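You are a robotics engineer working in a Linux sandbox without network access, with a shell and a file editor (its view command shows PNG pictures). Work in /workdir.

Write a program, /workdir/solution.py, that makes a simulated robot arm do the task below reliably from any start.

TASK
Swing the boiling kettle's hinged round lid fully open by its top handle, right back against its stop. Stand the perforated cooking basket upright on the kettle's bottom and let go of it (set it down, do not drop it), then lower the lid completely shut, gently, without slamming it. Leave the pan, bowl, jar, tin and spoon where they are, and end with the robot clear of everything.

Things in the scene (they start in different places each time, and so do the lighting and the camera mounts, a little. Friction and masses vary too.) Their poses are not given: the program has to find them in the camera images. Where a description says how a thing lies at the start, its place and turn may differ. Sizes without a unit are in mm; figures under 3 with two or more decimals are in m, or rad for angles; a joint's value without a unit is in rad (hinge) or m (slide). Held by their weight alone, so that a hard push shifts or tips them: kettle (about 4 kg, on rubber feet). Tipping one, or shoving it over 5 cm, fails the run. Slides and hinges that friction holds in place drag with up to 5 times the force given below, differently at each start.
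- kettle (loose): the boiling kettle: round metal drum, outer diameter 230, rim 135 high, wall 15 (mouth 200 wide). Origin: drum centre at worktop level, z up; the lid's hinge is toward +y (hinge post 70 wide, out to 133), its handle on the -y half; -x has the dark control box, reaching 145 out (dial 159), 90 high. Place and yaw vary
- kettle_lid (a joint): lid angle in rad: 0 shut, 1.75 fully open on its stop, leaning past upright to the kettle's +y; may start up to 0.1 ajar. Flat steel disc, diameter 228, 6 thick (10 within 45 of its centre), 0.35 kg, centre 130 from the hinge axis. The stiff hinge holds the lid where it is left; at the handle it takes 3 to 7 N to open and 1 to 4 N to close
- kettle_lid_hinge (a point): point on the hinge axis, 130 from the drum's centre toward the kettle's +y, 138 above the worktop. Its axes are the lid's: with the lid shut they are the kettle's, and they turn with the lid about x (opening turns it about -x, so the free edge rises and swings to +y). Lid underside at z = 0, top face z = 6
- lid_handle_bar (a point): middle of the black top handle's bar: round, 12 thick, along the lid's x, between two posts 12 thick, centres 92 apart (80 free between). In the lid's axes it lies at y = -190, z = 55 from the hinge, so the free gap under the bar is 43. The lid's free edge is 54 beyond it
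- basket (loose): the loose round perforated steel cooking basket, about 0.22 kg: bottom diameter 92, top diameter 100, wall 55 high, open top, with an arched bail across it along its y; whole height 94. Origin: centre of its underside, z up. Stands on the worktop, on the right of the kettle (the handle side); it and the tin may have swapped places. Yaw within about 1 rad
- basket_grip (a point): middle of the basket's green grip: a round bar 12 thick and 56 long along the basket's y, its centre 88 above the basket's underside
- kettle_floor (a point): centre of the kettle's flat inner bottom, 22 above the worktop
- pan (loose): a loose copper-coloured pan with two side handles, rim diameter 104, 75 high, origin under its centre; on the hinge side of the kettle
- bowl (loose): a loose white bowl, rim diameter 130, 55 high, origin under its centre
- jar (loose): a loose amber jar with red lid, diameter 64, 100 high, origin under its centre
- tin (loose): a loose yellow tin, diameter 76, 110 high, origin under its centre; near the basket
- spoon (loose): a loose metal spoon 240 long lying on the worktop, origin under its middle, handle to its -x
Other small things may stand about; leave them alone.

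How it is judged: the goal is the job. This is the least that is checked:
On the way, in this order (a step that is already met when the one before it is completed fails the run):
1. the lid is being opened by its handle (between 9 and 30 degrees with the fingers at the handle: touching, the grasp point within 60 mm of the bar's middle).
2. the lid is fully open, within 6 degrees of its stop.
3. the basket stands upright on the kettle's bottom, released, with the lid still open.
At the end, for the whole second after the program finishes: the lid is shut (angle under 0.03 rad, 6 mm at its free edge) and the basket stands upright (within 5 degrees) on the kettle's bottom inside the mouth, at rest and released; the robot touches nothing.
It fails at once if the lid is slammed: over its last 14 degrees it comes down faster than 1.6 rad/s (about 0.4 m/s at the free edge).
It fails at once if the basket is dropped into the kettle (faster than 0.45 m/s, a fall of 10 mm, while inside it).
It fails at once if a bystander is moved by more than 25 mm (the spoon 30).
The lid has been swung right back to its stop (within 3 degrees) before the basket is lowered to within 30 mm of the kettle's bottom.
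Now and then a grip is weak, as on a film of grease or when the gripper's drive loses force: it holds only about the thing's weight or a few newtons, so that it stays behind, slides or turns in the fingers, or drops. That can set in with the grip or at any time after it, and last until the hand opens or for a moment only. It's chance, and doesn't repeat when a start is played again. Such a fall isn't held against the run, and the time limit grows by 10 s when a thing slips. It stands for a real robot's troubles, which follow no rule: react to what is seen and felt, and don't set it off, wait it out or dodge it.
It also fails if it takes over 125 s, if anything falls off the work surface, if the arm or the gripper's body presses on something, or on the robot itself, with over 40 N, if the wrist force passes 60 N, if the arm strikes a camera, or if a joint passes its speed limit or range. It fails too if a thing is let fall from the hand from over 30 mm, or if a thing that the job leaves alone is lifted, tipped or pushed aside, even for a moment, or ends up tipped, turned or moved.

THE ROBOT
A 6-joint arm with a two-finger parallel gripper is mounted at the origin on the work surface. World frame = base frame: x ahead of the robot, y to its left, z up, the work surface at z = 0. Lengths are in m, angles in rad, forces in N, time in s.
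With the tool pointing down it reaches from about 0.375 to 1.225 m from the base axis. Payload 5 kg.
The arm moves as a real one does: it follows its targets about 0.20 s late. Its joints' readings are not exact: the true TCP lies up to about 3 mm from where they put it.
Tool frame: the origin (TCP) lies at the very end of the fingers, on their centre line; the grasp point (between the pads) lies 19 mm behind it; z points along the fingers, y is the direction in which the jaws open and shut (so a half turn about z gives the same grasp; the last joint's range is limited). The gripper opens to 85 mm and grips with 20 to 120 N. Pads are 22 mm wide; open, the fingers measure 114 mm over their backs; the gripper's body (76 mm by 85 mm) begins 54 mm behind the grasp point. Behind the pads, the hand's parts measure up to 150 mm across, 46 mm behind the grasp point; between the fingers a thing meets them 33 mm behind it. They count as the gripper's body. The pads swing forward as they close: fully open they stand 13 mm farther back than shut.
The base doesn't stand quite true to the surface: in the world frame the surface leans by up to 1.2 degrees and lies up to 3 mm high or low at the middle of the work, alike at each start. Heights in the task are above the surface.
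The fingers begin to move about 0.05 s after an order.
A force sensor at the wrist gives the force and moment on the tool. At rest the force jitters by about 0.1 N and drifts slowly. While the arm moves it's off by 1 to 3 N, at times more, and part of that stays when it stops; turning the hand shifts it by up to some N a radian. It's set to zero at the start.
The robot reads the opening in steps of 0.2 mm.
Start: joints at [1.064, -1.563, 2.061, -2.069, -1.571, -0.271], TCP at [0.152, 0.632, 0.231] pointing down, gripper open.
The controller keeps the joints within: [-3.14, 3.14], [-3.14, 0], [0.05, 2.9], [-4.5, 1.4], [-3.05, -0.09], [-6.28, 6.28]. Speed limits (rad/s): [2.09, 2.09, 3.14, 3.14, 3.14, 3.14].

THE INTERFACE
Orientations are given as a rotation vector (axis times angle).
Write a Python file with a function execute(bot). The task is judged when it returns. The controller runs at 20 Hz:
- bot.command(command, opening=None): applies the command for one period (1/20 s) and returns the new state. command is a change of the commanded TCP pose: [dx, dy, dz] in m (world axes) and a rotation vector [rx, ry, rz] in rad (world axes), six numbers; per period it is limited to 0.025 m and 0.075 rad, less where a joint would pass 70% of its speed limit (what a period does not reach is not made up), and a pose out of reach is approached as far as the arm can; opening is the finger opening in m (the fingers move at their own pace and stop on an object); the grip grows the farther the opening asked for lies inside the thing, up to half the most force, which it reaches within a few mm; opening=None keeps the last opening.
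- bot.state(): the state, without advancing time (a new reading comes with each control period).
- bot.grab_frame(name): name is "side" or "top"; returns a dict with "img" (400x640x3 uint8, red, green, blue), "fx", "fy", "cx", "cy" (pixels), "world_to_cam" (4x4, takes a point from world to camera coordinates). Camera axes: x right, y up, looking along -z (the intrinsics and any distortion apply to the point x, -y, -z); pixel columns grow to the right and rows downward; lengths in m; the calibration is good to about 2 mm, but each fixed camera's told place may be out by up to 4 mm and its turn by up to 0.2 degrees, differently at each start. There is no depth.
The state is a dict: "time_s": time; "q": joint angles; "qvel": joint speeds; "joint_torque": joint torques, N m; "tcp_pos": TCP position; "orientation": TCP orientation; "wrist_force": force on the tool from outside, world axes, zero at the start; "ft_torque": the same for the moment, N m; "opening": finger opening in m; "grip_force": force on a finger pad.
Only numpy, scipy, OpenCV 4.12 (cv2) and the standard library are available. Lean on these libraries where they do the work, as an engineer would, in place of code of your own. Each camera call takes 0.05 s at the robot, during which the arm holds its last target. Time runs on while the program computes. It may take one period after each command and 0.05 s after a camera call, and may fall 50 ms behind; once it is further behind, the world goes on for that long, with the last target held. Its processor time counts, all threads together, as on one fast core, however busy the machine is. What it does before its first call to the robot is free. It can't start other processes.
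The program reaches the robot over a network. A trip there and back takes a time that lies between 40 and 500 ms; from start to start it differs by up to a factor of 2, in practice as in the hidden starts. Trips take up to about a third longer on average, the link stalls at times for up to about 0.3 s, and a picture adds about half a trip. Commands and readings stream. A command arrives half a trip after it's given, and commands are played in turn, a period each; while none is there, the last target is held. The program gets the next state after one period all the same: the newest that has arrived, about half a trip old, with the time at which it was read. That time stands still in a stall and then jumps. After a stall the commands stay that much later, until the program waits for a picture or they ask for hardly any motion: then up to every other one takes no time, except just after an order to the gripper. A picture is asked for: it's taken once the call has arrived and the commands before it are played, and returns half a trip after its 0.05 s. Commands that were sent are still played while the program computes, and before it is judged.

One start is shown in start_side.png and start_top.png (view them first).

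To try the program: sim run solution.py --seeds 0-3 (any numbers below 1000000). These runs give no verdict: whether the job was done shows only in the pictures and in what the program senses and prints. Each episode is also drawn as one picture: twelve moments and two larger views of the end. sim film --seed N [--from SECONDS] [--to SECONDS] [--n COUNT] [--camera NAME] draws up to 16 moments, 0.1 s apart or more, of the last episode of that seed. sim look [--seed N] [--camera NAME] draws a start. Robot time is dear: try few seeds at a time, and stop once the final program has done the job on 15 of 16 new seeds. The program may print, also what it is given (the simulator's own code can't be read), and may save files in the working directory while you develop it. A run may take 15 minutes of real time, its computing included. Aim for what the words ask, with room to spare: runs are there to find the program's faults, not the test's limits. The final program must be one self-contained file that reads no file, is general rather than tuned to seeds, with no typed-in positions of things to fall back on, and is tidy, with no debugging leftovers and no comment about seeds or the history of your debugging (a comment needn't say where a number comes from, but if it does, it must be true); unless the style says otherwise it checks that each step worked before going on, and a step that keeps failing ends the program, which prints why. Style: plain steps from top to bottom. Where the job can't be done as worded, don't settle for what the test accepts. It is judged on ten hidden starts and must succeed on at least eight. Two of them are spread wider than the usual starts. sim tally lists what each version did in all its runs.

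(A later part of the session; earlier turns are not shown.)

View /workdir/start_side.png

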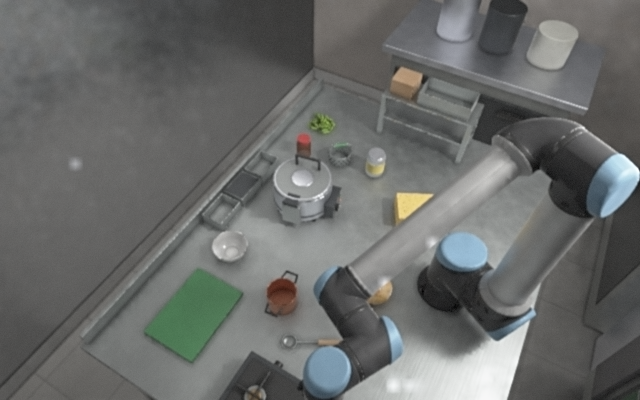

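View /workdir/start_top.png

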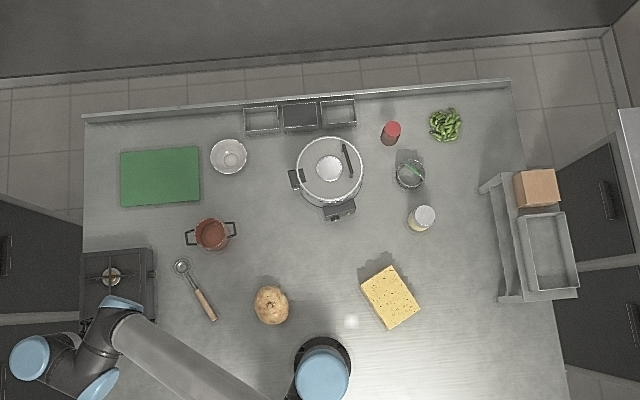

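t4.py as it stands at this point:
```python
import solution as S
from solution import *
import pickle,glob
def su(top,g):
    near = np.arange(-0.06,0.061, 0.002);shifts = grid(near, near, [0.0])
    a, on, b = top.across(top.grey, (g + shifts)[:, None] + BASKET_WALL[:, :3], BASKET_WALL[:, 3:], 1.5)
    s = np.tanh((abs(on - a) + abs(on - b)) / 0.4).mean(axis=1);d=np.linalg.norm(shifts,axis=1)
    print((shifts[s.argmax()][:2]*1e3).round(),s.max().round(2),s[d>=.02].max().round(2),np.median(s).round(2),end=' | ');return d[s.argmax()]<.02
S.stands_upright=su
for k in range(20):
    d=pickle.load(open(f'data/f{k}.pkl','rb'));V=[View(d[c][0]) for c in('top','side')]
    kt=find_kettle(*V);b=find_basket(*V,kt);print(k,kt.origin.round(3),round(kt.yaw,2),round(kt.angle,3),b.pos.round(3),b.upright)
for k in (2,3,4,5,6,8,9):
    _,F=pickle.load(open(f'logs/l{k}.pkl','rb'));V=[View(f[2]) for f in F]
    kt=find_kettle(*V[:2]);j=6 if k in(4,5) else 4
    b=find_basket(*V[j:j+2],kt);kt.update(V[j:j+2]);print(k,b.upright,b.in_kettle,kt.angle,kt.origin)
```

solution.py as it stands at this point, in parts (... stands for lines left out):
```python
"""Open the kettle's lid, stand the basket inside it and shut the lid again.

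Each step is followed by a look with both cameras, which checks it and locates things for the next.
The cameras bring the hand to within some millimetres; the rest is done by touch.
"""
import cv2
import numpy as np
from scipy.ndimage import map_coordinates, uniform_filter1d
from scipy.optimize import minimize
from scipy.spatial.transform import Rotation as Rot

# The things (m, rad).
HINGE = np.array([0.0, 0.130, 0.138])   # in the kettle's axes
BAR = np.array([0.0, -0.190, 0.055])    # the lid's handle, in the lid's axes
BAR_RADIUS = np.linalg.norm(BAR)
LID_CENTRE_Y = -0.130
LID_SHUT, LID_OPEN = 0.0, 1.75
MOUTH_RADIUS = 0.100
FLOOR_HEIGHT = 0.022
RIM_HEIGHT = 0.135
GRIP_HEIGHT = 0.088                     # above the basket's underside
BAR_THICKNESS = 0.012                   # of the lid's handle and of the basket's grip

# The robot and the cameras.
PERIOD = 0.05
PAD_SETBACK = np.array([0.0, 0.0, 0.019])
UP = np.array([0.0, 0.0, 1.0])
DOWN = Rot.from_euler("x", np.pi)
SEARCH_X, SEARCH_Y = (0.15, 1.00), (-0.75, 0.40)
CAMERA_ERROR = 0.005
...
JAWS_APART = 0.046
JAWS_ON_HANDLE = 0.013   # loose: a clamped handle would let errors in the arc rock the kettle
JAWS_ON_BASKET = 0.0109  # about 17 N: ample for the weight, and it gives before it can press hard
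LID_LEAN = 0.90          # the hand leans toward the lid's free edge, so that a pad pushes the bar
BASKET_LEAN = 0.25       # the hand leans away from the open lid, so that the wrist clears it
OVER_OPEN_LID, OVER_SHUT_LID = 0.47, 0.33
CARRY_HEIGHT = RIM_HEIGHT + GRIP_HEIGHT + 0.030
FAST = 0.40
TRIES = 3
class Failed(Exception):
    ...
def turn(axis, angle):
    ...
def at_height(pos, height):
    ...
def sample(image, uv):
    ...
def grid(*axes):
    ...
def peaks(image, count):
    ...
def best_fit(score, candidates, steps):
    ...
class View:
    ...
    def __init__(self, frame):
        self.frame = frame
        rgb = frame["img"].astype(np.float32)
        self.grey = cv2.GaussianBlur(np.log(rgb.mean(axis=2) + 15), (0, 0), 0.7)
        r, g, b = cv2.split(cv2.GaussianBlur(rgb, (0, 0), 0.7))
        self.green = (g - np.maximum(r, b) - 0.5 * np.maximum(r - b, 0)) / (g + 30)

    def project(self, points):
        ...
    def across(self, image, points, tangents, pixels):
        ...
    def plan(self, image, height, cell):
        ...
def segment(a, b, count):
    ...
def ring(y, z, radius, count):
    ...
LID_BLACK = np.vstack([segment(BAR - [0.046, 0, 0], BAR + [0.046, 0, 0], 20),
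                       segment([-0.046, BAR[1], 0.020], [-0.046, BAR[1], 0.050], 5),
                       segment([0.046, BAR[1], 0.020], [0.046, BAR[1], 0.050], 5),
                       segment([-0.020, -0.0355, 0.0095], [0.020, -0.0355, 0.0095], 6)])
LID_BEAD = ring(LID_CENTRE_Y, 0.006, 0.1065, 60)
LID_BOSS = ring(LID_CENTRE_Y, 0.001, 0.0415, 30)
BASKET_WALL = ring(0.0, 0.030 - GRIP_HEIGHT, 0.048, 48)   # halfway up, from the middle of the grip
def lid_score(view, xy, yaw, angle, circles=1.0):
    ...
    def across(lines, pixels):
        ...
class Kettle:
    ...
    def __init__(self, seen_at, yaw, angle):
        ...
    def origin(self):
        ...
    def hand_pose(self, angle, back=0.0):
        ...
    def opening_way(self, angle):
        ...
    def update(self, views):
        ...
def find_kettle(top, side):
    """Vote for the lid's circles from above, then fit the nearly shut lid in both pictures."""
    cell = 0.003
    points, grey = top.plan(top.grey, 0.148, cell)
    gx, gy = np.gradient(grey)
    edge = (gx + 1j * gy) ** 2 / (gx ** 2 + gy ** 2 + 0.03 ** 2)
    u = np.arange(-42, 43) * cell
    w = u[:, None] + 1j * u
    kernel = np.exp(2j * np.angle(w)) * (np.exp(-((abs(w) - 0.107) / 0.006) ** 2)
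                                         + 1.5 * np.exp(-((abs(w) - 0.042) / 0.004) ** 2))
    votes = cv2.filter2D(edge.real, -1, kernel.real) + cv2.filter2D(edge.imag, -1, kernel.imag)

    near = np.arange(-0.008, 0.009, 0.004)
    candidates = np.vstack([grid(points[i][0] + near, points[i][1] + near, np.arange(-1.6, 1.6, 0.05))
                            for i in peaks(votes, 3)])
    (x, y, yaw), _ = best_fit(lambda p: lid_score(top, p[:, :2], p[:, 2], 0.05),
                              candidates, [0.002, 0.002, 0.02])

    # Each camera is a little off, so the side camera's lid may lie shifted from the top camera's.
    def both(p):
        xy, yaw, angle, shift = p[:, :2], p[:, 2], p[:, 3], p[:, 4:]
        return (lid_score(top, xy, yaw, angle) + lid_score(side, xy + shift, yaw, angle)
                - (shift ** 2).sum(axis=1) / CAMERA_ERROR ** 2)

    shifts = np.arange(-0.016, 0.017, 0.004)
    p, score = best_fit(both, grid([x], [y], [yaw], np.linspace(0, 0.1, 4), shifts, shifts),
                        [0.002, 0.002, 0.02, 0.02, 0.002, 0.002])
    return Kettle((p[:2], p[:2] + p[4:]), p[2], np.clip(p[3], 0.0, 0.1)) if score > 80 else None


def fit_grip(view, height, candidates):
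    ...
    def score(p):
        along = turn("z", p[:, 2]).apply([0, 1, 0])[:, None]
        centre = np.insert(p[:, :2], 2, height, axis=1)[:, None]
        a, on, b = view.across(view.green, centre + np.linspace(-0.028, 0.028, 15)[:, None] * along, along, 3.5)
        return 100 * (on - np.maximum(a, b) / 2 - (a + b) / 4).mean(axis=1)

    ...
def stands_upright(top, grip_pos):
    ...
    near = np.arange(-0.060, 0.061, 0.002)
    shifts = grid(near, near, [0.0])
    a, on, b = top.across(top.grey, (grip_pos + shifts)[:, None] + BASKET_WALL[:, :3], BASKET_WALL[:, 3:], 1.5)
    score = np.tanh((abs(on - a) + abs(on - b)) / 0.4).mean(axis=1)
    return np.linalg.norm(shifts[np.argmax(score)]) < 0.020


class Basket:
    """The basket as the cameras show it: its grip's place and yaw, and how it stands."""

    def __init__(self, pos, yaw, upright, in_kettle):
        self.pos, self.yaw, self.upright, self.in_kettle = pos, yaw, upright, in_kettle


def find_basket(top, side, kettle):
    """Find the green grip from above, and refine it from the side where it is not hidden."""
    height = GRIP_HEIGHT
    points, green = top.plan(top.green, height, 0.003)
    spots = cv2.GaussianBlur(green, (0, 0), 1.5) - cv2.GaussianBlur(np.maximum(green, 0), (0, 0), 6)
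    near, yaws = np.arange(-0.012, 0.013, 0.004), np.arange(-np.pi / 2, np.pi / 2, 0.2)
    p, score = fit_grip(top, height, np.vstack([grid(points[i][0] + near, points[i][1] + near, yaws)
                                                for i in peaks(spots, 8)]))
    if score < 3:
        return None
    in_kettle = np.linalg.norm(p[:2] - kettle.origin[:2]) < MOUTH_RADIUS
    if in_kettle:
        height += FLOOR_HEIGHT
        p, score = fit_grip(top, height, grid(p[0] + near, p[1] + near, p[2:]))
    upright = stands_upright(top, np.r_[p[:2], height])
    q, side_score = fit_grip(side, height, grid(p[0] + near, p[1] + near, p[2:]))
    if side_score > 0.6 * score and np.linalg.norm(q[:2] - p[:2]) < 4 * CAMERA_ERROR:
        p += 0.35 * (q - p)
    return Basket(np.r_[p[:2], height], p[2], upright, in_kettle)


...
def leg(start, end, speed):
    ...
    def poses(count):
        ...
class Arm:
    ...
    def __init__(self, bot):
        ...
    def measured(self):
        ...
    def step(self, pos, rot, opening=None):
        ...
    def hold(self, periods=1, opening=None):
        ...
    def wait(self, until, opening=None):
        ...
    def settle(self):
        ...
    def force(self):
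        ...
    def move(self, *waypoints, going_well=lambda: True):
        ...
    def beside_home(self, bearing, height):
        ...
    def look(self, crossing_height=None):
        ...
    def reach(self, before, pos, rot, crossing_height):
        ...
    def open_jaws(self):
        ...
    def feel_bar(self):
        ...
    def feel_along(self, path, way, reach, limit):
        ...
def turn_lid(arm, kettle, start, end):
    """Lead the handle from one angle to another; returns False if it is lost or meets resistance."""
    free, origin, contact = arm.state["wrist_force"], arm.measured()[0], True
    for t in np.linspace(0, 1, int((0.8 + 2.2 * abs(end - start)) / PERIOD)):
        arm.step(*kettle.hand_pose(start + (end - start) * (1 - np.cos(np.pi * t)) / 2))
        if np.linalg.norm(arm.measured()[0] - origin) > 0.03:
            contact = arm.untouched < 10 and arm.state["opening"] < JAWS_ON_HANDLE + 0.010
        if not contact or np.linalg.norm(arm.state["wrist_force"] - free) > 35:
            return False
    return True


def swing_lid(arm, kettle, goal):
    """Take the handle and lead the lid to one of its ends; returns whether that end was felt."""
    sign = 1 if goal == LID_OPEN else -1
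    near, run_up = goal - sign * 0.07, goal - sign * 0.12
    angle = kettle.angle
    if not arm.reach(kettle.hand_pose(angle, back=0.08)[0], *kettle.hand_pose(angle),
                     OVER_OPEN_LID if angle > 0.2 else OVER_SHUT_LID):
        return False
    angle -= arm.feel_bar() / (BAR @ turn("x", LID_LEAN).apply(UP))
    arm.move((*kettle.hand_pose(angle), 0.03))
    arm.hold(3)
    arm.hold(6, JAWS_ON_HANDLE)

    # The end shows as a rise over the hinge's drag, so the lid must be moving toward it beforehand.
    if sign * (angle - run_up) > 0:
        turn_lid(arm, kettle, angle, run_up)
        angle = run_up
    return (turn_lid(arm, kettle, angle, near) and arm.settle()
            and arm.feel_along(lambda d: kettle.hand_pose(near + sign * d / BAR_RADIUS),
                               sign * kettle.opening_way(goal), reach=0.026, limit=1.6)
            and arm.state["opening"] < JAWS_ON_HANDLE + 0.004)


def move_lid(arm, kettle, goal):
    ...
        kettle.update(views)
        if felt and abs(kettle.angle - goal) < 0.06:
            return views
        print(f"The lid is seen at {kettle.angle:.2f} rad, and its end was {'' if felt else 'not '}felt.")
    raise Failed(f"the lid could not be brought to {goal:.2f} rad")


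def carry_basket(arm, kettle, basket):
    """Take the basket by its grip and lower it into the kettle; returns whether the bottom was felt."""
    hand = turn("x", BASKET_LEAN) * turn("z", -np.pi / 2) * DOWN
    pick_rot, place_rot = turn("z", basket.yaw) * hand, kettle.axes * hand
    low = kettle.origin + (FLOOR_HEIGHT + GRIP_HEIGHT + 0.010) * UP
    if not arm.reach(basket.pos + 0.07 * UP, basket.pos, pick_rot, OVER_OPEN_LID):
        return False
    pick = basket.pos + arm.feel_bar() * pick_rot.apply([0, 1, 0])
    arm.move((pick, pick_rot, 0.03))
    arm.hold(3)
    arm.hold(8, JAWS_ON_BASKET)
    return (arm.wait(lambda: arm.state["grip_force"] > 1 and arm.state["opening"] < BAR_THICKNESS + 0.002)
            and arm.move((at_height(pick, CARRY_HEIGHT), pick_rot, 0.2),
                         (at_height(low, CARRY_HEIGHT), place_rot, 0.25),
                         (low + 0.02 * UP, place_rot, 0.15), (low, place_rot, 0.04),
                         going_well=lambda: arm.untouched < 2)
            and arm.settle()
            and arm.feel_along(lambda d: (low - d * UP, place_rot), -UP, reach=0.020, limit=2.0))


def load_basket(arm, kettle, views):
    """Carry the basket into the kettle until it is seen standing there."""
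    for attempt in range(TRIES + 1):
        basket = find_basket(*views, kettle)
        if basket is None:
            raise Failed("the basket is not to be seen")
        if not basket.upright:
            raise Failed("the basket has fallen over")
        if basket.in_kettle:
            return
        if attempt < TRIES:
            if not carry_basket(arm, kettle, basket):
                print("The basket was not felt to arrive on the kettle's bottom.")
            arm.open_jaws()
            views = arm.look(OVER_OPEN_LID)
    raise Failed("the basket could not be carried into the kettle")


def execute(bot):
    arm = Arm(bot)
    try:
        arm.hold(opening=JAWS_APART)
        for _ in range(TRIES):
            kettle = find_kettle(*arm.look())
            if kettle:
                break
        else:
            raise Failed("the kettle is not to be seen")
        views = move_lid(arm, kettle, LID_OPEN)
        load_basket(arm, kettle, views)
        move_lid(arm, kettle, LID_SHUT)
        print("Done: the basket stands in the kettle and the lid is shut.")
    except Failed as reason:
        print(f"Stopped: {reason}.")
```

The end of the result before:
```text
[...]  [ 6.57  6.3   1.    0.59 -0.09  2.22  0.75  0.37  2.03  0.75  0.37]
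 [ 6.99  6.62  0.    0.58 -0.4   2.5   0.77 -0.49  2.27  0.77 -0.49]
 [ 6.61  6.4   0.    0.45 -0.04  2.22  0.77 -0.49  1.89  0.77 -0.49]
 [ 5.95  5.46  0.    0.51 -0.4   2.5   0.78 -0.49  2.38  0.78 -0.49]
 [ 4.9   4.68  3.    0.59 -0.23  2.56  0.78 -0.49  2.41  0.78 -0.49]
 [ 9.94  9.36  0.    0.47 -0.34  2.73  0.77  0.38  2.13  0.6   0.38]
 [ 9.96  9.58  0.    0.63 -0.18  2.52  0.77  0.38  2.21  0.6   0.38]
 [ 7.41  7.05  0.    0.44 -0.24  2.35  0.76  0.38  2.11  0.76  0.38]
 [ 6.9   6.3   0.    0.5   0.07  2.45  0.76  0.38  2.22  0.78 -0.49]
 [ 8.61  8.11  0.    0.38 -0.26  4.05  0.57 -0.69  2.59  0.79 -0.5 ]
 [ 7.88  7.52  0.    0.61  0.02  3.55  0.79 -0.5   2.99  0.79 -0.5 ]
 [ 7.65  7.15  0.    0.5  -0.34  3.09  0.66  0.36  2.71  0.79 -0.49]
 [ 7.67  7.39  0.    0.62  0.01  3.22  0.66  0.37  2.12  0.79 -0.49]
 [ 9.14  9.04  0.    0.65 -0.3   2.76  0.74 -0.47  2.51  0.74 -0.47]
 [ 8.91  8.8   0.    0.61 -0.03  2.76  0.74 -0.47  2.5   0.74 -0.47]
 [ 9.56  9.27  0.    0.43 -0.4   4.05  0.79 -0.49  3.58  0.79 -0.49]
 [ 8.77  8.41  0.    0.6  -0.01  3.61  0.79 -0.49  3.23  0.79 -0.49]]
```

```bash
cd /workdir; cat > t11.py <<'E'
import solution as S
from solution import *
import pickle
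S.SEARCH_Y=(-.75,.45)
fr=[pickle.load(open(f'data/f{k}.pkl','rb'))['top'][0] for k in range(20)]
for k in range(6,24):
    _,F=pickle.load(open(f'logs/l{k}.pkl','rb'));fr+=[F[2][2],F[-4][2]]
for ky,kb in((.5,0),(1.5,0),(1.5,1),(1.5,2),(1,2),(2,2),(1,3)):
  out=[]
  for f in fr:
    top=View(f);r,g,b=cv2.split(cv2.GaussianBlur(f['img'].astype('f4'),(0,0),.7))
    G0=np.maximum(g-np.maximum(r,b),0)/(g+30)
    G=np.maximum((g-np.maximum(r,b)-ky*np.maximum(r-b,0))/(g+30)-kb*cv2.GaussianBlur(G0,(0,0),8),0)
    points, green = top.plan(G, .088, 0.003)
    spots = cv2.GaussianBlur(green, (0, 0), 1.5)
    near, yaws = np.arange(-0.012, 0.013, 0.004), np.arange(-np.pi / 2, np.pi / 2, 0.2)
    R=[]
    for n,i in enumerate(peaks(spots,20)):
        p=grid(points[i][0] + near, points[i][1] + near, yaws)
        along = turn("z", p[:, 2]).apply([0, 1, 0])[:, None];c=np.insert(p[:, :2], 2, .088, axis=1)[:, None]
        a,on,b=top.across(G,c+np.linspace(-0.028, 0.028, 15)[:, None] * along, along, 3.5)
        R.append((100*(on-np.maximum(a,b)).mean(1).max(),n,*points[i][:2]))
    R=np.array(R);t=R[R[:,0].argmax()];o=R[np.hypot(*(R[:,2:]-t[2:]).T)>.06]
    out.append([t[0],t[1],o[:,0].max() if len(o) else 0,t[2],t[3]])
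  o=np.array(out);print(ky,kb,'min true %.1f max rank %d max false %.1f worst ratio %.2f'%(o[:,0].min(),o[:,1].max(),o[:,2].max(),(o[:,2]/o[:,0]).max()),o[:,3:].min(0).round(2),o[:,3:].max(0).round(2))
E
python3 t11.py
```

```text
0.5 0 min true 4.1 max rank 7 max false 5.4 worst ratio 0.74 [ 0.33 -0.44] [0.66 0.07]
1.5 0 min true 3.7 max rank 7 max false 2.3 worst ratio 0.34 [ 0.33 -0.44] [0.66 0.07]
1.5 1 min true 2.8 max rank 3 max false 3.0 worst ratio 0.83 [ 0.33 -0.44] [0.66 0.07]
1.5 2 min true 1.9 max rank 1 max false 1.0 worst ratio 0.32 [ 0.33 -0.44] [0.65 0.07]
1 2 min true 2.6 max rank 1 max false 1.2 worst ratio 0.39 [ 0.33 -0.44] [0.65 0.07]
2 2 min true 1.2 max rank 1 max false 0.9 worst ratio 0.28 [ 0.33 -0.44] [0.65 0.07]
1 3 min true 0.1 max rank 1 max false 0.7 worst ratio 0.93 [ 0.32 -0.44] [0.65 0.07]
```

```bash
cd /workdir; python3 - <<'E'
s=open('solution.py').read()
def rep(a,b):
    global s
    assert s.count(a)==1,a
    s=s.replace(a,b)
rep('''        self.green = (g - np.maximum(r, b) - 0.5 * np.maximum(r - b, 0)) / (g + 30)
''','''        yellow = np.maximum(r - b, 0)    # tells vegetables from the basket's pure green grip
        self.green = np.maximum(g - np.maximum(r, b) - 1.5 * yellow, 0) / (g + 30)
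''')
rep('''        a, on, b = view.across(view.green, centre + np.linspace(-0.028, 0.028, 15)[:, None] * along, along, 3.5)
        return 100 * (on - np.maximum(a, b) / 2 - (a + b) / 4).mean(axis=1)''','''        points = centre + np.linspace(-0.028, 0.028, 15)[:, None] * along
        a, on, b = view.across(view.green, points, along, 3.5)
        return 100 * (on - np.maximum(a, b)).mean(axis=1)''')
rep('cv2.GaussianBlur(green, (0, 0), 1.5) - cv2.GaussianBlur(np.maximum(green, 0), (0, 0), 6)','cv2.GaussianBlur(green, (0, 0), 1.5) - cv2.GaussianBlur(green, (0, 0), 6)')
rep('peaks(spots, 8)','peaks(spots, 20)')
rep('if score < 3:','if score < 2:')
rep('''    in_kettle = np.linalg.norm(p[:2] - kettle.origin[:2]) < MOUTH_RADIUS
''','''    off_centre = np.linalg.norm(p[:2] - kettle.origin[:2])
    in_kettle, on_rim = off_centre < 0.068, 0.068 <= off_centre < 0.145
''')
rep('upright = stands_upright(top','upright = not on_rim and stands_upright(top')
rep('MOUTH_RADIUS = 0.100\n','')
rep('"the basket has fallen over"','"the basket has fallen over or lies on the kettle\'s rim"')
a=s.index('class Basket:');b=s.index('def find_basket')
s=s[:a]+'''class Basket(NamedTuple):
    """The basket as the cameras show it: its grip's place and yaw, and how it stands."""
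    pos: np.ndarray
    yaw: float
    upright: bool
    in_kettle: bool


'''+s[b:]
rep('import cv2\n','from typing import NamedTuple\n\nimport cv2\n')
a=s.index('def carry_basket');b=s.index('def load_basket')
s=s[:a]+'''def carry_basket(arm, kettle, basket):
    """Take the basket by its grip and lower it into the kettle; returns whether the bottom was felt."""
    hand = turn("x", BASKET_LEAN) * turn("z", -np.pi / 2) * DOWN
    pick_rot, place_rot = turn("z", basket.yaw) * hand, kettle.axes * hand
    if not arm.reach(basket.pos + 0.07 * UP, basket.pos, pick_rot, OVER_OPEN_LID):
        return False
    empty = arm.state["wrist_force"]
    pick = basket.pos + arm.feel_bar() * pick_rot.apply([0, 1, 0])
    arm.move((pick, pick_rot, 0.03))
    arm.hold(3)
    arm.hold(8, JAWS_ON_BASKET)
    if not arm.wait(lambda: arm.state["grip_force"] > 1 and arm.state["opening"] < BAR_THICKNESS + 0.002):
        return False

    low = kettle.origin + (FLOOR_HEIGHT + GRIP_HEIGHT + 0.013) * UP
    if not arm.move((at_height(pick, CARRY_HEIGHT), pick_rot, 0.2), (at_height(low, CARRY_HEIGHT), place_rot, 0.25),
                    (low + 0.02 * UP, place_rot, 0.15), (low, place_rot, 0.04),
                    going_well=lambda: arm.untouched < 2):
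        return False
    arm.settle()
    if (arm.state["wrist_force"] - empty) @ UP > 5:    # it hung low in the fingers and is down already
        return True
    return arm.feel_along(lambda d: (low - d * UP, place_rot), -UP, reach=0.024, limit=2.0)


'''+s[b:]
rep('if kettle:','if kettle is not None:')
open('solution.py','w').write(s)
E
python3 t4.py | cut -c1-100
cat > inj.txt <<'E'

_cb=carry_basket
def carry_basket(arm,kettle,basket):
    print('INJECT high grasp');return _cb(arm,kettle,basket._replace(pos=basket.pos+[0,0,.013]))
_sl=swing_lid
def swing_lid(arm,kettle,goal):
    b=_B[0]
    if not hasattr(b,'mode'):
        b.mode=len(os.listdir('/workdir/flags'))%4;open('/workdir/flags/%f'%kettle.yaw,'w');b.done=False;print('MODE',b.mode)
    if not b.done and (goal>1)==(b.mode<2):
        b.done=True
        if b.mode%2:
            _sl(arm,kettle,goal);return False
        cmd=b.command;st=[0,0]
        def c(u,o=None):
            if o==JAWS_ON_HANDLE: st[0]=1
            st[1]+=st[0]
            if st[1]==50: print('INJECT jaws give');return cmd(u,.06)
            return cmd(u,o)
        b.command=c
        r=_sl(arm,kettle,goal);b.command=cmd;return r
    return _sl(arm,kettle,goal)
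import os
E
mkdir -p flags; cat solution.py wrap.txt inj.txt > dbg.py; for s in 34 35 36 37; do sim run dbg.py --seeds $s | grep -v "^1 run"; done
```

```text
[ 2. -2.] 0.68 0.43 0.17 | 0 [0.585 0.053 0.   ] 0.41 0.028 [ 0.581 -0.366  0.088] True
[-2.  2.] 0.73 0.42 0.23 | 1 [ 0.533 -0.071  0.   ] -0.42 0.064 [ 0.45  -0.267  0.088] True
[ 6. -2.] 0.66 0.43 0.2 | 2 [0.522 0.008 0.   ] -0.36 0.03 [ 0.596 -0.324  0.088] True
[ 4. -2.] 0.71 0.43 0.19 | 3 [ 0.445 -0.018  0.   ] 0.07 0.004 [ 0.387 -0.314  0.088] True
[ 0. -2.] 0.66 0.46 0.19 | 4 [ 0.584 -0.045  0.   ] -0.19 0.0 [ 0.518 -0.395  0.088] True
[-2.  2.] 0.7 0.52 0.19 | 5 [ 0.641 -0.005  0.   ] -0.37 0.04 [ 0.473 -0.358  0.088] True
[-2.  4.] 0.59 0.41 0.2 | 6 [0.511 0.006 0.   ] -0.1 0.096 [ 0.521 -0.289  0.088] True
[ 4. -2.] 0.74 0.46 0.19 | 7 [0.511 0.05  0.   ] -0.25 0.014 [ 0.334 -0.308  0.088] True
[ 4. -2.] 0.77 0.56 0.23 | 8 [0.644 0.016 0.   ] 0.26 0.088 [ 0.626 -0.288  0.088] True
[-4.  2.] 0.68 0.48 0.18 | 9 [ 0.634 -0.173  0.   ] 0.25 0.04 [ 0.537 -0.408  0.088] True
[2. 4.] 0.65 0.45 0.18 | 10 [ 0.633 -0.012  0.   ] -0.3 0.028 [ 0.505 -0.431  0.088] True
[-2.  4.] 0.68 0.55 0.21 | 11 [0.505 0.026 0.   ] -0.4 0.019 [ 0.5   -0.271  0.088] True
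[ -4. -10.] 0.95 0.73 0.28 | 12 [0.45  0.034 0.   ] -0.27 0.05 [ 0.457 -0.372  0.088] True
[ 0. -6.] 0.58 0.41 0.18 | 13 [0.602 0.06  0.   ] -0.2 0.0 [ 0.622 -0.284  0.088] True
[ 4. -4.] 0.94 0.79 0.2 | 14 [0.453 0.024 0.   ] -0.22 0.026 [ 0.587 -0.244  0.088] True
[ 2. -2.] 0.95 0.69 0.29 | 15 [ 0.64  -0.155  0.   ] 0.34 0.053 [ 0.503 -0.434  0.088] True
[ 0. -4.] 0.89 0.68 0.24 | 16 [ 0.47 -0.14  0.  ] -0.13 0.076 [ 0.565 -0.378  0.088] True
[-2.  0.] 0.57 0.36 0.18 | 17 [ 0.622 -0.087  0.   ] -0.12 0.02 [ 0.53  -0.329  0.088] True
[-2.  2.] 0.68 0.51 0.23 | 18 [ 0.591 -0.118  0.   ] -0.37 0.074 [ 0.516 -0.375  0.088] True
[4. 0.] 0.88 0.65 0.23 | 19 [ 0.547 -0.021  0.   ] -0.39 0.066 [ 0.567 -0.268  0.088] True
[-2.  0.] 0.68 0.48 0.33 | 2 True True 1.734999999999999 [0.58471193 0.05299595 0.        ]
[-4.  0.] 0.78 0.56 0.35 | 3 True True 1.75 [0.52216876 0.00784735 0.        ]
[6. 2.] 0.79 0.52 0.37 | 4 True True 1.734999999999999 [ 0.64111369 -0.00458482  0.        ]
[-4.  0.] 0.76 0.54 0.34 | 5 True True 1.625 [ 0.44996342 -0.00293953  0.        ]
[-10.   0.] 0.65 0.5 0.33 | 6 True True 1.744999999999999 [ 0.58426767 -0.04536571  0.        ]
[-2. -2.] 0.57 0.37 0.25 | 8 True True 1.75 [0.51113572 0.00574971 0.        ]
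[-4.  0.] 0.8 0.52 0.35 | 9 True True 1.7499999999999991 [ 0.44496342 -0.01793953  0.        ]
seed 34: ran (91.14 s, 0.38 s of it while the program computed)
  peaks (forces smoothed over 0.04 s; joint_speed as a share of its limit): {'wrist_N': 39.28, 'joint_speed': 0.36}
  printed:
    find_kettle 1.9 ([[0.477, -0.086], [0.474, -0.084]], 0.14, 0.071)
    MODE 0
    feel_bar 11.0 0.3
    INJECT jaws give
    update 19.8 ([0.477, -0.086], 1.105)
    The lid is seen at 1.10 rad, and its end was not felt.
    feel_bar 28.0 0.2
    feel_along 37.1 (True, 15.5, 2.9)
    update 42.5 ([0.477, -0.086], 1.745)
    find_basket 42.5 ([0.498, -0.364, 0.088], -0.4, True, False)
    INJECT high grasp
    feel_bar 52.7 0.3
    find_basket 64.7 ([0.478, -0.085, 0.11], 0.12, True, True)
    feel_bar 72.6 0.2
    feel_along 83.0 (True, 9.6, 4.6)
    update 89.5 ([0.477, -0.086], 0.015)
    Done: the basket stands in the kettle and the lid is shut.
    log 24
seed 34 drawn, picture: /workdir/pics/film_45_34.png
seed 35: ran (101.6 s, 0.37 s of it while the program computed)
  peaks (forces smoothed over 0.04 s; joint_speed as a share of its limit): {'wrist_N': 20.92, 'joint_speed': 0.31}
  printed:
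    find_kettle 2.0 ([[0.621, -0.147], [0.616, -0.146]], 0.4, 0.0)
    MODE 1
    feel_bar 11.2 -1.1
    feel_along 22.3 (True, 14.4, 2.8)
    update 28.1 ([0.621, -0.147], 1.74)
    The lid is seen at 1.74 rad, and its end was not felt.
    feel_bar 36.2 0.2
    feel_along 44.5 (True, 14.3, 2.6)
    update 50.2 ([0.621, -0.147], 1.74)
    find_basket 50.2 ([0.469, -0.423, 0.088], -0.54, True, False)
    INJECT high grasp
    feel_bar 60.6 -0.2
    find_basket 72.6 ([0.619, -0.143, 0.11], 0.39, True, True)
    feel_bar 80.8 0.3
    feel_along 93.1 (True, 14.6, 4.8)
    update 99.9 ([0.621, -0.147], 0.0)
    Done: the basket stands in the kettle and the lid is shut.
    log 25
seed 35 drawn, picture: /workdir/pics/film_46_35.png
seed 36: ran (89.9 s, 0.36 s of it while the program computed)
  peaks (forces smoothed over 0.04 s; joint_speed as a share of its limit): {'wrist_N': 36.89, 'joint_speed': 0.37}
  printed:
    find_kettle 1.8 ([[0.457, -0.066], [0.458, -0.066]], -0.1, 0.068)
    MODE 2
    feel_bar 10.2 -4.5
    feel_along 21.3 (True, 15.5, 2.8)
    update 26.7 ([0.457, -0.066], 1.745)
    find_basket 26.7 ([0.537, -0.264, 0.088], -1.28, True, False)
    INJECT high grasp
    feel_bar 36.8 4.6
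    find_basket 48.7 ([0.459, -0.074, 0.11], -0.12, True, True)
    feel_bar 56.6 0.1
    INJECT jaws give
    update 65.9 ([0.457, -0.066], 0.705)
    The lid is seen at 0.70 rad, and its end was not felt.
    feel_bar 73.8 -5.4
    feel_along 81.7 (True, 9.2, 4.4)
    update 88.3 ([0.457, -0.066], 0.0)
    Done: the basket stands in the kettle and the lid is shut.
    log 26
seed 36 drawn, picture: /workdir/pics/film_47_36.png
seed 37: ran (96.47 s, 0.33 s of it while the program computed)
  peaks (forces smoothed over 0.04 s; joint_speed as a share of its limit): {'wrist_N': 40.23, 'joint_speed': 0.36}
  printed:
    find_kettle 1.7 ([[0.495, -0.144], [0.496, -0.147]], 0.06, 0.066)
    MODE 3
    feel_bar 9.8 -6.2
    feel_along 20.5 (True, 16.9, 2.8)
    update 25.9 ([0.495, -0.144], 1.74)
    find_basket 25.9 ([0.383, -0.453, 0.088], 1.24, True, False)
    INJECT high grasp
    feel_bar 36.1 -0.3
    find_basket 47.9 ([0.498, -0.139, 0.11], 0.07, True, True)
    feel_bar 55.9 -1.7
    feel_along 65.9 (True, 10.0, 4.8)
    update 72.8 ([0.495, -0.144], 0.0)
    The lid is seen at 0.00 rad, and its end was not felt.
    feel_bar 81.1 -3.7
    feel_along 88.5 (True, 10.0, 4.5)
    update 94.9 ([0.495, -0.144], 0.0)
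    Done: the basket stands in the kettle and the lid is shut.
    log 27
seed 37 drawn, picture: /workdir/pics/film_48_37.png
```

```bash
cd /workdir; python3 - <<'E'
s=open('solution.py').read()
def rep(a,b):
    global s
    assert s.count(a)==1,a
    s=s.replace(a,b)
rep('''    in_kettle, on_rim = off_centre < 0.068, 0.068 <= off_centre < 0.145
''','''    in_kettle = off_centre < BASKET_INSIDE
    on_rim = BASKET_INSIDE <= off_centre < BASKET_OUTSIDE
''')
rep('''BAR_THICKNESS = 0.012 ''','''BASKET_INSIDE, BASKET_OUTSIDE = 0.068, 0.145   # limits of the grip's distance from the kettle's axis
BAR_THICKNESS = 0.012 ''')
rep('''    return Kettle((p[:2], p[:2] + p[4:]), p[2], np.clip(p[3], 0.0, 0.1)) if score > 80 else None
''','''    if score < 80:
        return None
    return Kettle((p[:2], p[:2] + p[4:]), p[2], np.clip(p[3], 0.0, 0.1))
''')
a=s.index('def execute(bot)')
s=s[:a]+'''def locate_kettle(arm):
    for _ in range(TRIES):
        kettle = find_kettle(*arm.look())
        if kettle is not None:
            return kettle
    raise Failed("the kettle is not to be seen")


def execute(bot):
    arm = Arm(bot)
    try:
        arm.hold(opening=JAWS_APART)
        kettle = locate_kettle(arm)
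        views = move_lid(arm, kettle, LID_OPEN)
        load_basket(arm, kettle, views)
        move_lid(arm, kettle, LID_SHUT)
        print("Done: the basket stands in the kettle and the lid is shut.")
    except Failed as reason:
        print(f"Stopped: {reason}.")
'''
rep('''    free, origin, contact = arm.state["wrist_force"], arm.measured()[0], True
''','''    free, origin = arm.state["wrist_force"], arm.measured()[0]
''')
rep('''        if np.linalg.norm(arm.measured()[0] - origin) > 0.03:
            contact = arm.untouched < 10 and arm.state["opening"] < JAWS_ON_HANDLE + 0.010
        if not contact or np.linalg.norm(arm.state["wrist_force"] - free) > 35:
''','''        under_way = np.linalg.norm(arm.measured()[0] - origin) > 0.03
        lost = arm.untouched >= 10 or arm.state["opening"] > JAWS_ON_HANDLE + 0.010
        if (under_way and lost) or np.linalg.norm(arm.state["wrist_force"] - free) > 35:
''')
rep('''        turn_lid(arm, kettle, angle, run_up)
''','''        if not turn_lid(arm, kettle, angle, run_up):
            return False
''')
open('solution.py','w').write(s)
E
sed -n 1,45p solution.py; sed -n '/the job$/,$p' solution.py; sim run solution.py --seeds 100-115 | grep -v "printed:"; sim tally | tail -3
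```

```text
"""Open the kettle's lid, stand the basket inside it and shut the lid again.

Each step is followed by a look with both cameras, which checks it and locates things for the next.
The cameras bring the hand to within some millimetres; the rest is done by touch.
"""
from typing import NamedTuple

import cv2
import numpy as np
from scipy.ndimage import map_coordinates, uniform_filter1d
from scipy.optimize import minimize
from scipy.spatial.transform import Rotation as Rot

# The things (m, rad).
HINGE = np.array([0.0, 0.130, 0.138])   # in the kettle's axes
BAR = np.array([0.0, -0.190, 0.055])    # the lid's handle, in the lid's axes
BAR_RADIUS = np.linalg.norm(BAR)
LID_CENTRE_Y = -0.130
LID_SHUT, LID_OPEN = 0.0, 1.75
FLOOR_HEIGHT = 0.022
RIM_HEIGHT = 0.135
GRIP_HEIGHT = 0.088                     # above the basket's underside
BASKET_INSIDE, BASKET_OUTSIDE = 0.068, 0.145   # limits of the grip's distance from the kettle's axis
BAR_THICKNESS = 0.012                   # of the lid's handle and of the basket's grip

# The robot and the cameras.
PERIOD = 0.05
PAD_SETBACK = np.array([0.0, 0.0, 0.019])
UP = np.array([0.0, 0.0, 1.0])
DOWN = Rot.from_euler("x", np.pi)
SEARCH_X, SEARCH_Y = (0.15, 1.00), (-0.75, 0.40)
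CAMERA_ERROR = 0.005

# How the job is done.
JAWS_APART = 0.046
JAWS_ON_HANDLE = 0.013   # loose: a clamped handle would let errors in the arc rock the kettle
JAWS_ON_BASKET = 0.0109  # about 17 N: ample for the weight, and it gives before it can press hard
LID_LEAN = 0.90          # the hand leans toward the lid's free edge, so that a pad pushes the bar
BASKET_LEAN = 0.25       # the hand leans away from the open lid, so that the wrist clears it
OVER_OPEN_LID, OVER_SHUT_LID = 0.47, 0.33
CARRY_HEIGHT = RIM_HEIGHT + GRIP_HEIGHT + 0.030
FAST = 0.40
TRIES = 3


# ---------------------------------------------------------------- the job

def turn_lid(arm, kettle, start, end):
    """Lead the handle from one angle to another; returns False if it is lost or meets resistance."""
    free, origin = arm.state["wrist_force"], arm.measured()[0]
    for t in np.linspace(0, 1, int((0.8 + 2.2 * abs(end - start)) / PERIOD)):
        arm.step(*kettle.hand_pose(start + (end - start) * (1 - np.cos(np.pi * t)) / 2))
        under_way = np.linalg.norm(arm.measured()[0] - origin) > 0.03
        lost = arm.untouched >= 10 or arm.state["opening"] > JAWS_ON_HANDLE + 0.010
        if (under_way and lost) or np.linalg.norm(arm.state["wrist_force"] - free) > 35:
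            return False
    return True


def swing_lid(arm, kettle, goal):
    """Take the handle and lead the lid to one of its ends; returns whether that end was felt."""
    sign = 1 if goal == LID_OPEN else -1
    near, run_up = goal - sign * 0.07, goal - sign * 0.12
    angle = kettle.angle
    if not arm.reach(kettle.hand_pose(angle, back=0.08)[0], *kettle.hand_pose(angle),
                     OVER_OPEN_LID if angle > 0.2 else OVER_SHUT_LID):
        return False
    angle -= arm.feel_bar() / (BAR @ turn("x", LID_LEAN).apply(UP))
    arm.move((*kettle.hand_pose(angle), 0.03))
    arm.hold(3)
    arm.hold(6, JAWS_ON_HANDLE)

    # The end shows as a rise over the hinge's drag, so the lid must be moving toward it beforehand.
    if sign * (angle - run_up) > 0:
        if not turn_lid(arm, kettle, angle, run_up):
            return False
        angle = run_up
    return (turn_lid(arm, kettle, angle, near) and arm.settle()
            and arm.feel_along(lambda d: kettle.hand_pose(near + sign * d / BAR_RADIUS),
                               sign * kettle.opening_way(goal), reach=0.026, limit=1.6)
            and arm.state["opening"] < JAWS_ON_HANDLE + 0.004)


def move_lid(arm, kettle, goal):
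    """Swing the lid to one of its ends until both touch and sight agree; returns the last pictures."""
    for _ in range(TRIES):
        felt = swing_lid(arm, kettle, goal)
        arm.open_jaws()
        arm.move((arm.pos - 0.08 * arm.rot.apply(UP), arm.rot, 0.2))
        views = arm.look(OVER_SHUT_LID if felt and goal == LID_SHUT else OVER_OPEN_LID)
        kettle.update(views)
        if felt and abs(kettle.angle - goal) < 0.06:
            return views
        print(f"The lid is seen at {kettle.angle:.2f} rad, and its end was {'' if felt else 'not '}felt.")
    raise Failed(f"the lid could not be brought to {goal:.2f} rad")


def carry_basket(arm, kettle, basket):
    """Take the basket by its grip and lower it into the kettle; returns whether the bottom was felt."""
    hand = turn("x", BASKET_LEAN) * turn("z", -np.pi / 2) * DOWN
    pick_rot, place_rot = turn("z", basket.yaw) * hand, kettle.axes * hand
    if not arm.reach(basket.pos + 0.07 * UP, basket.pos, pick_rot, OVER_OPEN_LID):
        return False
    empty = arm.state["wrist_force"]
    pick = basket.pos + arm.feel_bar() * pick_rot.apply([0, 1, 0])
    arm.move((pick, pick_rot, 0.03))
    arm.hold(3)
    arm.hold(8, JAWS_ON_BASKET)
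    if not arm.wait(lambda: arm.state["grip_force"] > 1 and arm.state["opening"] < BAR_THICKNESS + 0.002):
        return False

    low = kettle.origin + (FLOOR_HEIGHT + GRIP_HEIGHT + 0.013) * UP
    if not arm.move((at_height(pick, CARRY_HEIGHT), pick_rot, 0.2), (at_height(low, CARRY_HEIGHT), place_rot, 0.25),
                    (low + 0.02 * UP, place_rot, 0.15), (low, place_rot, 0.04),
                    going_well=lambda: arm.untouched < 2):
        return False
    arm.settle()
    if (arm.state["wrist_force"] - empty) @ UP > 5:    # it hung low in the fingers and is down already
        return True
    return arm.feel_along(lambda d: (low - d * UP, place_rot), -UP, reach=0.024, limit=2.0)


def load_basket(arm, kettle, views):
    """Carry the basket into the kettle until it is seen standing there."""
    for attempt in range(TRIES + 1):
        basket = find_basket(*views, kettle)
        if basket is None:
            raise Failed("the basket is not to be seen")
        if not basket.upright:
            raise Failed("the basket has fallen over or lies on the kettle's rim")
        if basket.in_kettle:
            return
        if attempt < TRIES:
            if not carry_basket(arm, kettle, basket):
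                print("The basket was not felt to arrive on the kettle's bottom.")
            arm.open_jaws()
            views = arm.look(OVER_OPEN_LID)
    raise Failed("the basket could not be carried into the kettle")


def locate_kettle(arm):
    for _ in range(TRIES):
        kettle = find_kettle(*arm.look())
        if kettle is not None:
            return kettle
    raise Failed("the kettle is not to be seen")


def execute(bot):
    arm = Arm(bot)
    try:
        arm.hold(opening=JAWS_APART)
        kettle = locate_kettle(arm)
        views = move_lid(arm, kettle, LID_OPEN)
        load_basket(arm, kettle, views)
        move_lid(arm, kettle, LID_SHUT)
        print("Done: the basket stands in the kettle and the lid is shut.")
    except Failed as reason:
        print(f"Stopped: {reason}.")
seed 100: ran (79.78 s, 0.4 s of it while the program computed)
  peaks (forces smoothed over 0.04 s; joint_speed as a share of its limit): {'wrist_N': 23.38, 'joint_speed': 0.36}
    Done: the basket stands in the kettle and the lid is shut.
seed 101: ran (74.02 s, 0.42 s of it while the program computed)
  peaks (forces smoothed over 0.04 s; joint_speed as a share of its limit): {'wrist_N': 23.13, 'joint_speed': 0.35}
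    Done: the basket stands in the kettle and the lid is shut.
seed 102: ran (75.68 s, 0.45 s of it while the program computed)
  peaks (forces smoothed over 0.04 s; joint_speed as a share of its limit): {'wrist_N': 25.39, 'joint_speed': 0.38}
    Done: the basket stands in the kettle and the lid is shut.
seed 103: ran (80.59 s, 0.36 s of it while the program computed)
  peaks (forces smoothed over 0.04 s; joint_speed as a share of its limit): {'wrist_N': 20.85, 'joint_speed': 0.34}
    Done: the basket stands in the kettle and the lid is shut.
seed 104: ran (75.29 s, 0.36 s of it while the program computed)
  peaks (forces smoothed over 0.04 s; joint_speed as a share of its limit): {'wrist_N': 25.37, 'joint_speed': 0.38}
    Done: the basket stands in the kettle and the lid is shut.
seed 105: ran (73.57 s, 0.3 s of it while the program computed)
  peaks (forces smoothed over 0.04 s; joint_speed as a share of its limit): {'wrist_N': 26.31, 'joint_speed': 0.38}
    Done: the basket stands in the kettle and the lid is shut.
seed 106: ran (79.72 s, 0.37 s of it while the program computed)
  peaks (forces smoothed over 0.04 s; joint_speed as a share of its limit): {'wrist_N': 19.46, 'joint_speed': 0.34}
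    Done: the basket stands in the kettle and the lid is shut.
seed 107: ran (76.56 s, 0.34 s of it while the program computed)
  peaks (forces smoothed over 0.04 s; joint_speed as a share of its limit): {'wrist_N': 24.01, 'joint_speed': 0.36}
    Done: the basket stands in the kettle and the lid is shut.
seed 108: ran (82.03 s, 0.35 s of it while the program computed)
  peaks (forces smoothed over 0.04 s; joint_speed as a share of its limit): {'wrist_N': 26.78, 'joint_speed': 0.37}
    Done: the basket stands in the kettle and the lid is shut.
seed 109: ran (78.07 s, 0.38 s of it while the program computed)
  peaks (forces smoothed over 0.04 s; joint_speed as a share of its limit): {'wrist_N': 29.31, 'joint_speed': 0.4}
    Done: the basket stands in the kettle and the lid is shut.
seed 110: ran (78.68 s, 0.33 s of it while the program computed)
  peaks (forces smoothed over 0.04 s; joint_speed as a share of its limit): {'wrist_N': 25.64, 'joint_speed': 0.37}
    Done: the basket stands in the kettle and the lid is shut.
seed 111: ran (73.0 s, 0.38 s of it while the program computed)
  peaks (forces smoothed over 0.04 s; joint_speed as a share of its limit): {'wrist_N': 24.52, 'joint_speed': 0.37}
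    Done: the basket stands in the kettle and the lid is shut.
seed 112: ran (83.47 s, 0.38 s of it while the program computed)
  peaks (forces smoothed over 0.04 s; joint_speed as a share of its limit): {'wrist_N': 24.18, 'joint_speed': 0.37}
    Done: the basket stands in the kettle and the lid is shut.
seed 113: ran (72.7 s, 0.4 s of it while the program computed)
  peaks (forces smoothed over 0.04 s; joint_speed as a share of its limit): {'wrist_N': 26.48, 'joint_speed': 0.37}
    Done: the basket stands in the kettle and the lid is shut.
seed 114: ran (72.35 s, 0.33 s of it while the program computed)
  peaks (forces smoothed over 0.04 s; joint_speed as a share of its limit): {'wrist_N': 26.7, 'joint_speed': 0.36}
    Done: the basket stands in the kettle and the lid is shut.
seed 115: ran (76.69 s, 0.38 s of it while the program computed)
  peaks (forces smoothed over 0.04 s; joint_speed as a share of its limit): {'wrist_N': 24.25, 'joint_speed': 0.32}
    Done: the basket stands in the kettle and the lid is shut.
seed 100 drawn, picture: /workdir/pics/film_64_100.png
seed 101 drawn, picture: /workdir/pics/film_64_101.png
seed 102 drawn, picture: /workdir/pics/film_64_102.png
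seed 103 drawn, picture: /workdir/pics/film_64_103.png
seed 104 drawn, picture: /workdir/pics/film_64_104.png
seed 105 drawn, picture: /workdir/pics/film_64_105.png
seed 106 drawn, picture: /workdir/pics/film_64_106.png
seed 107 drawn, picture: /workdir/pics/film_64_107.png
seed 108 drawn, picture: /workdir/pics/film_64_108.png
seed 109 drawn, picture: /workdir/pics/film_64_109.png
seed 110 drawn, picture: /workdir/pics/film_64_110.png
seed 111 drawn, picture: /workdir/pics/film_64_111.png
seed 112 drawn, picture: /workdir/pics/film_64_112.png
seed 113 drawn, picture: /workdir/pics/film_64_113.png
seed 114 drawn, picture: /workdir/pics/film_64_114.png
seed 115 drawn, picture: /workdir/pics/film_64_115.png
16 run
version 7, dbg.py: 6 runs, on seeds 28-33; peak wrist force 28 N, highest fall 128 mm, largest shift of a thing to be left alone 0 mm
version 8, dbg.py: 4 runs, on seeds 34-37; peak wrist force 40 N, highest fall 0 mm, largest shift of a thing to be left alone 0 mm
version 9, solution.py as it stands: 16 runs, on seeds 100-115; peak wrist force 29 N, highest fall 0 mm, largest shift of a thing to be left alone 0 mm
```

```bash
cd /workdir; python3 - <<'E'
import cv2,numpy as np
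A=[];B=[]
for s in range(100,116):
    im=cv2.imread(f'pics/film_64_{s}.png')
    A.append(im[790:1030,820:1060]);B.append(cv2.resize(im[485:615,90:220],(240,240),interpolation=cv2.INTER_CUBIC))
cv2.imwrite('pics/z.png',np.vstack([np.hstack(X[i:i+8]) for i in(0,8) for X in(B,A)]))
E
sim film --seed 109 --from 42 --to 52 --n 8 --camera top
```

View /workdir/pics/z.png

```text
picture: /workdir/pics/part_1_109.png
```

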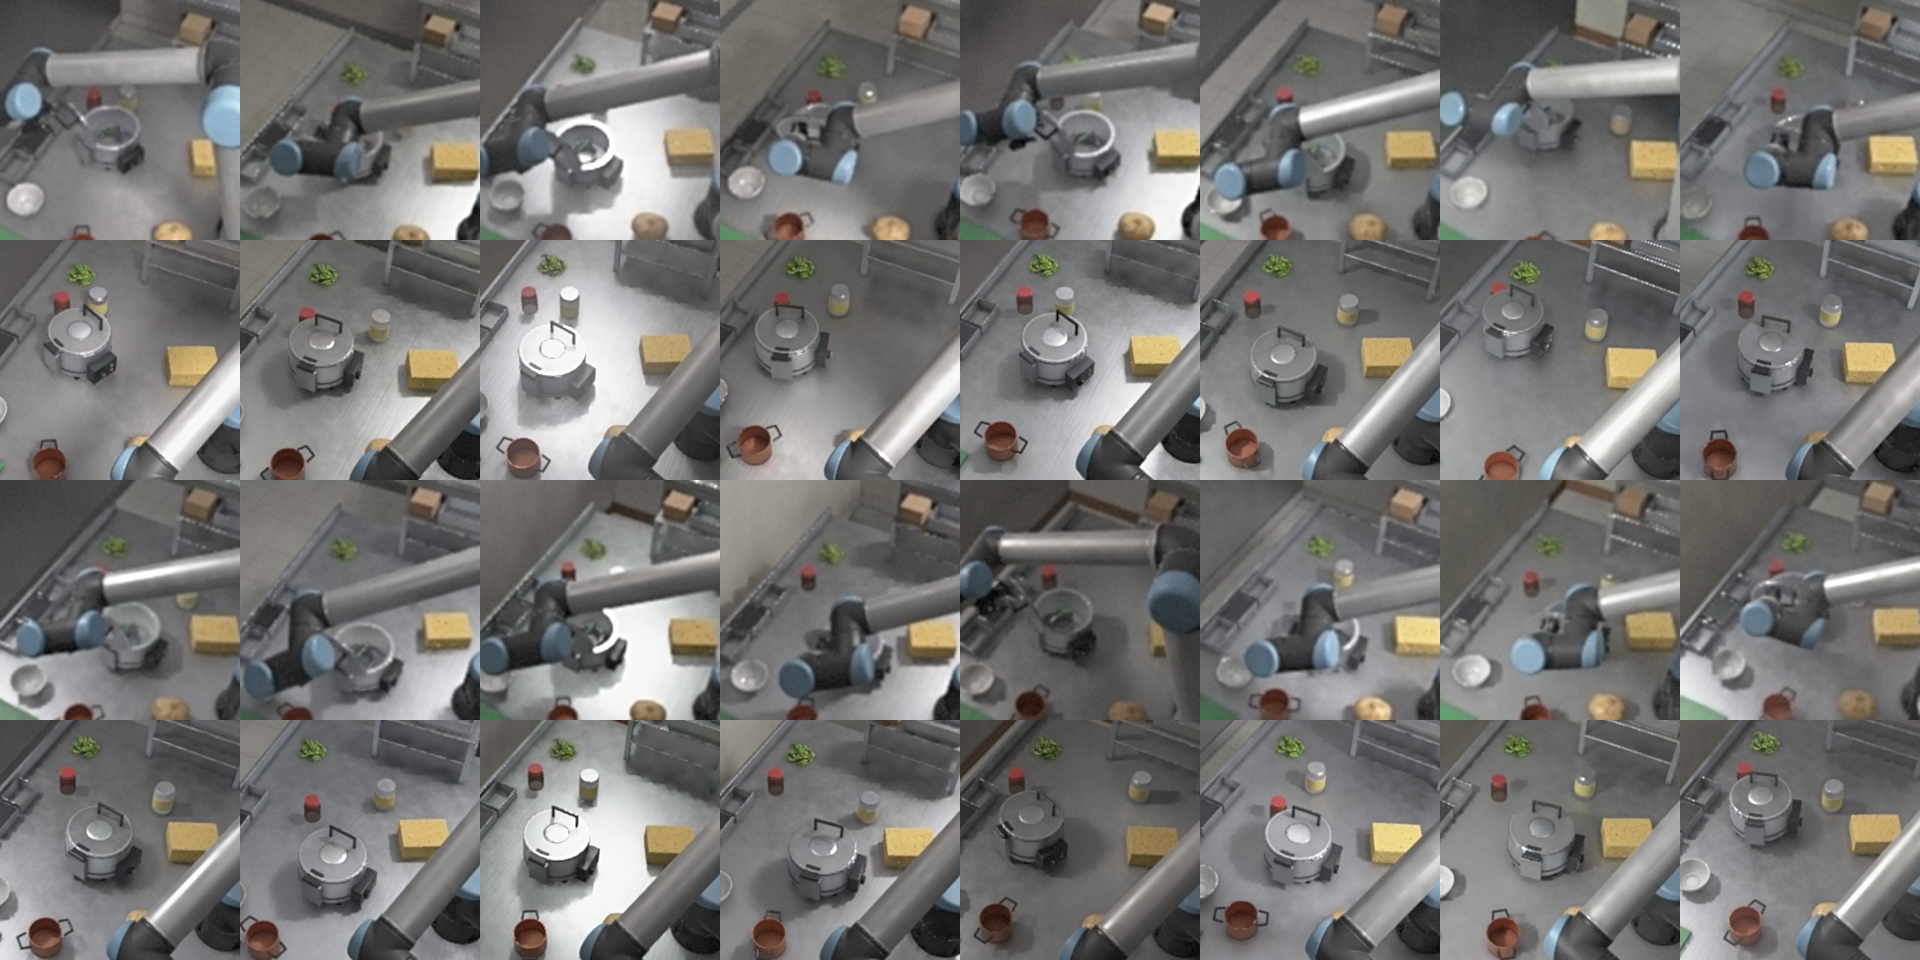

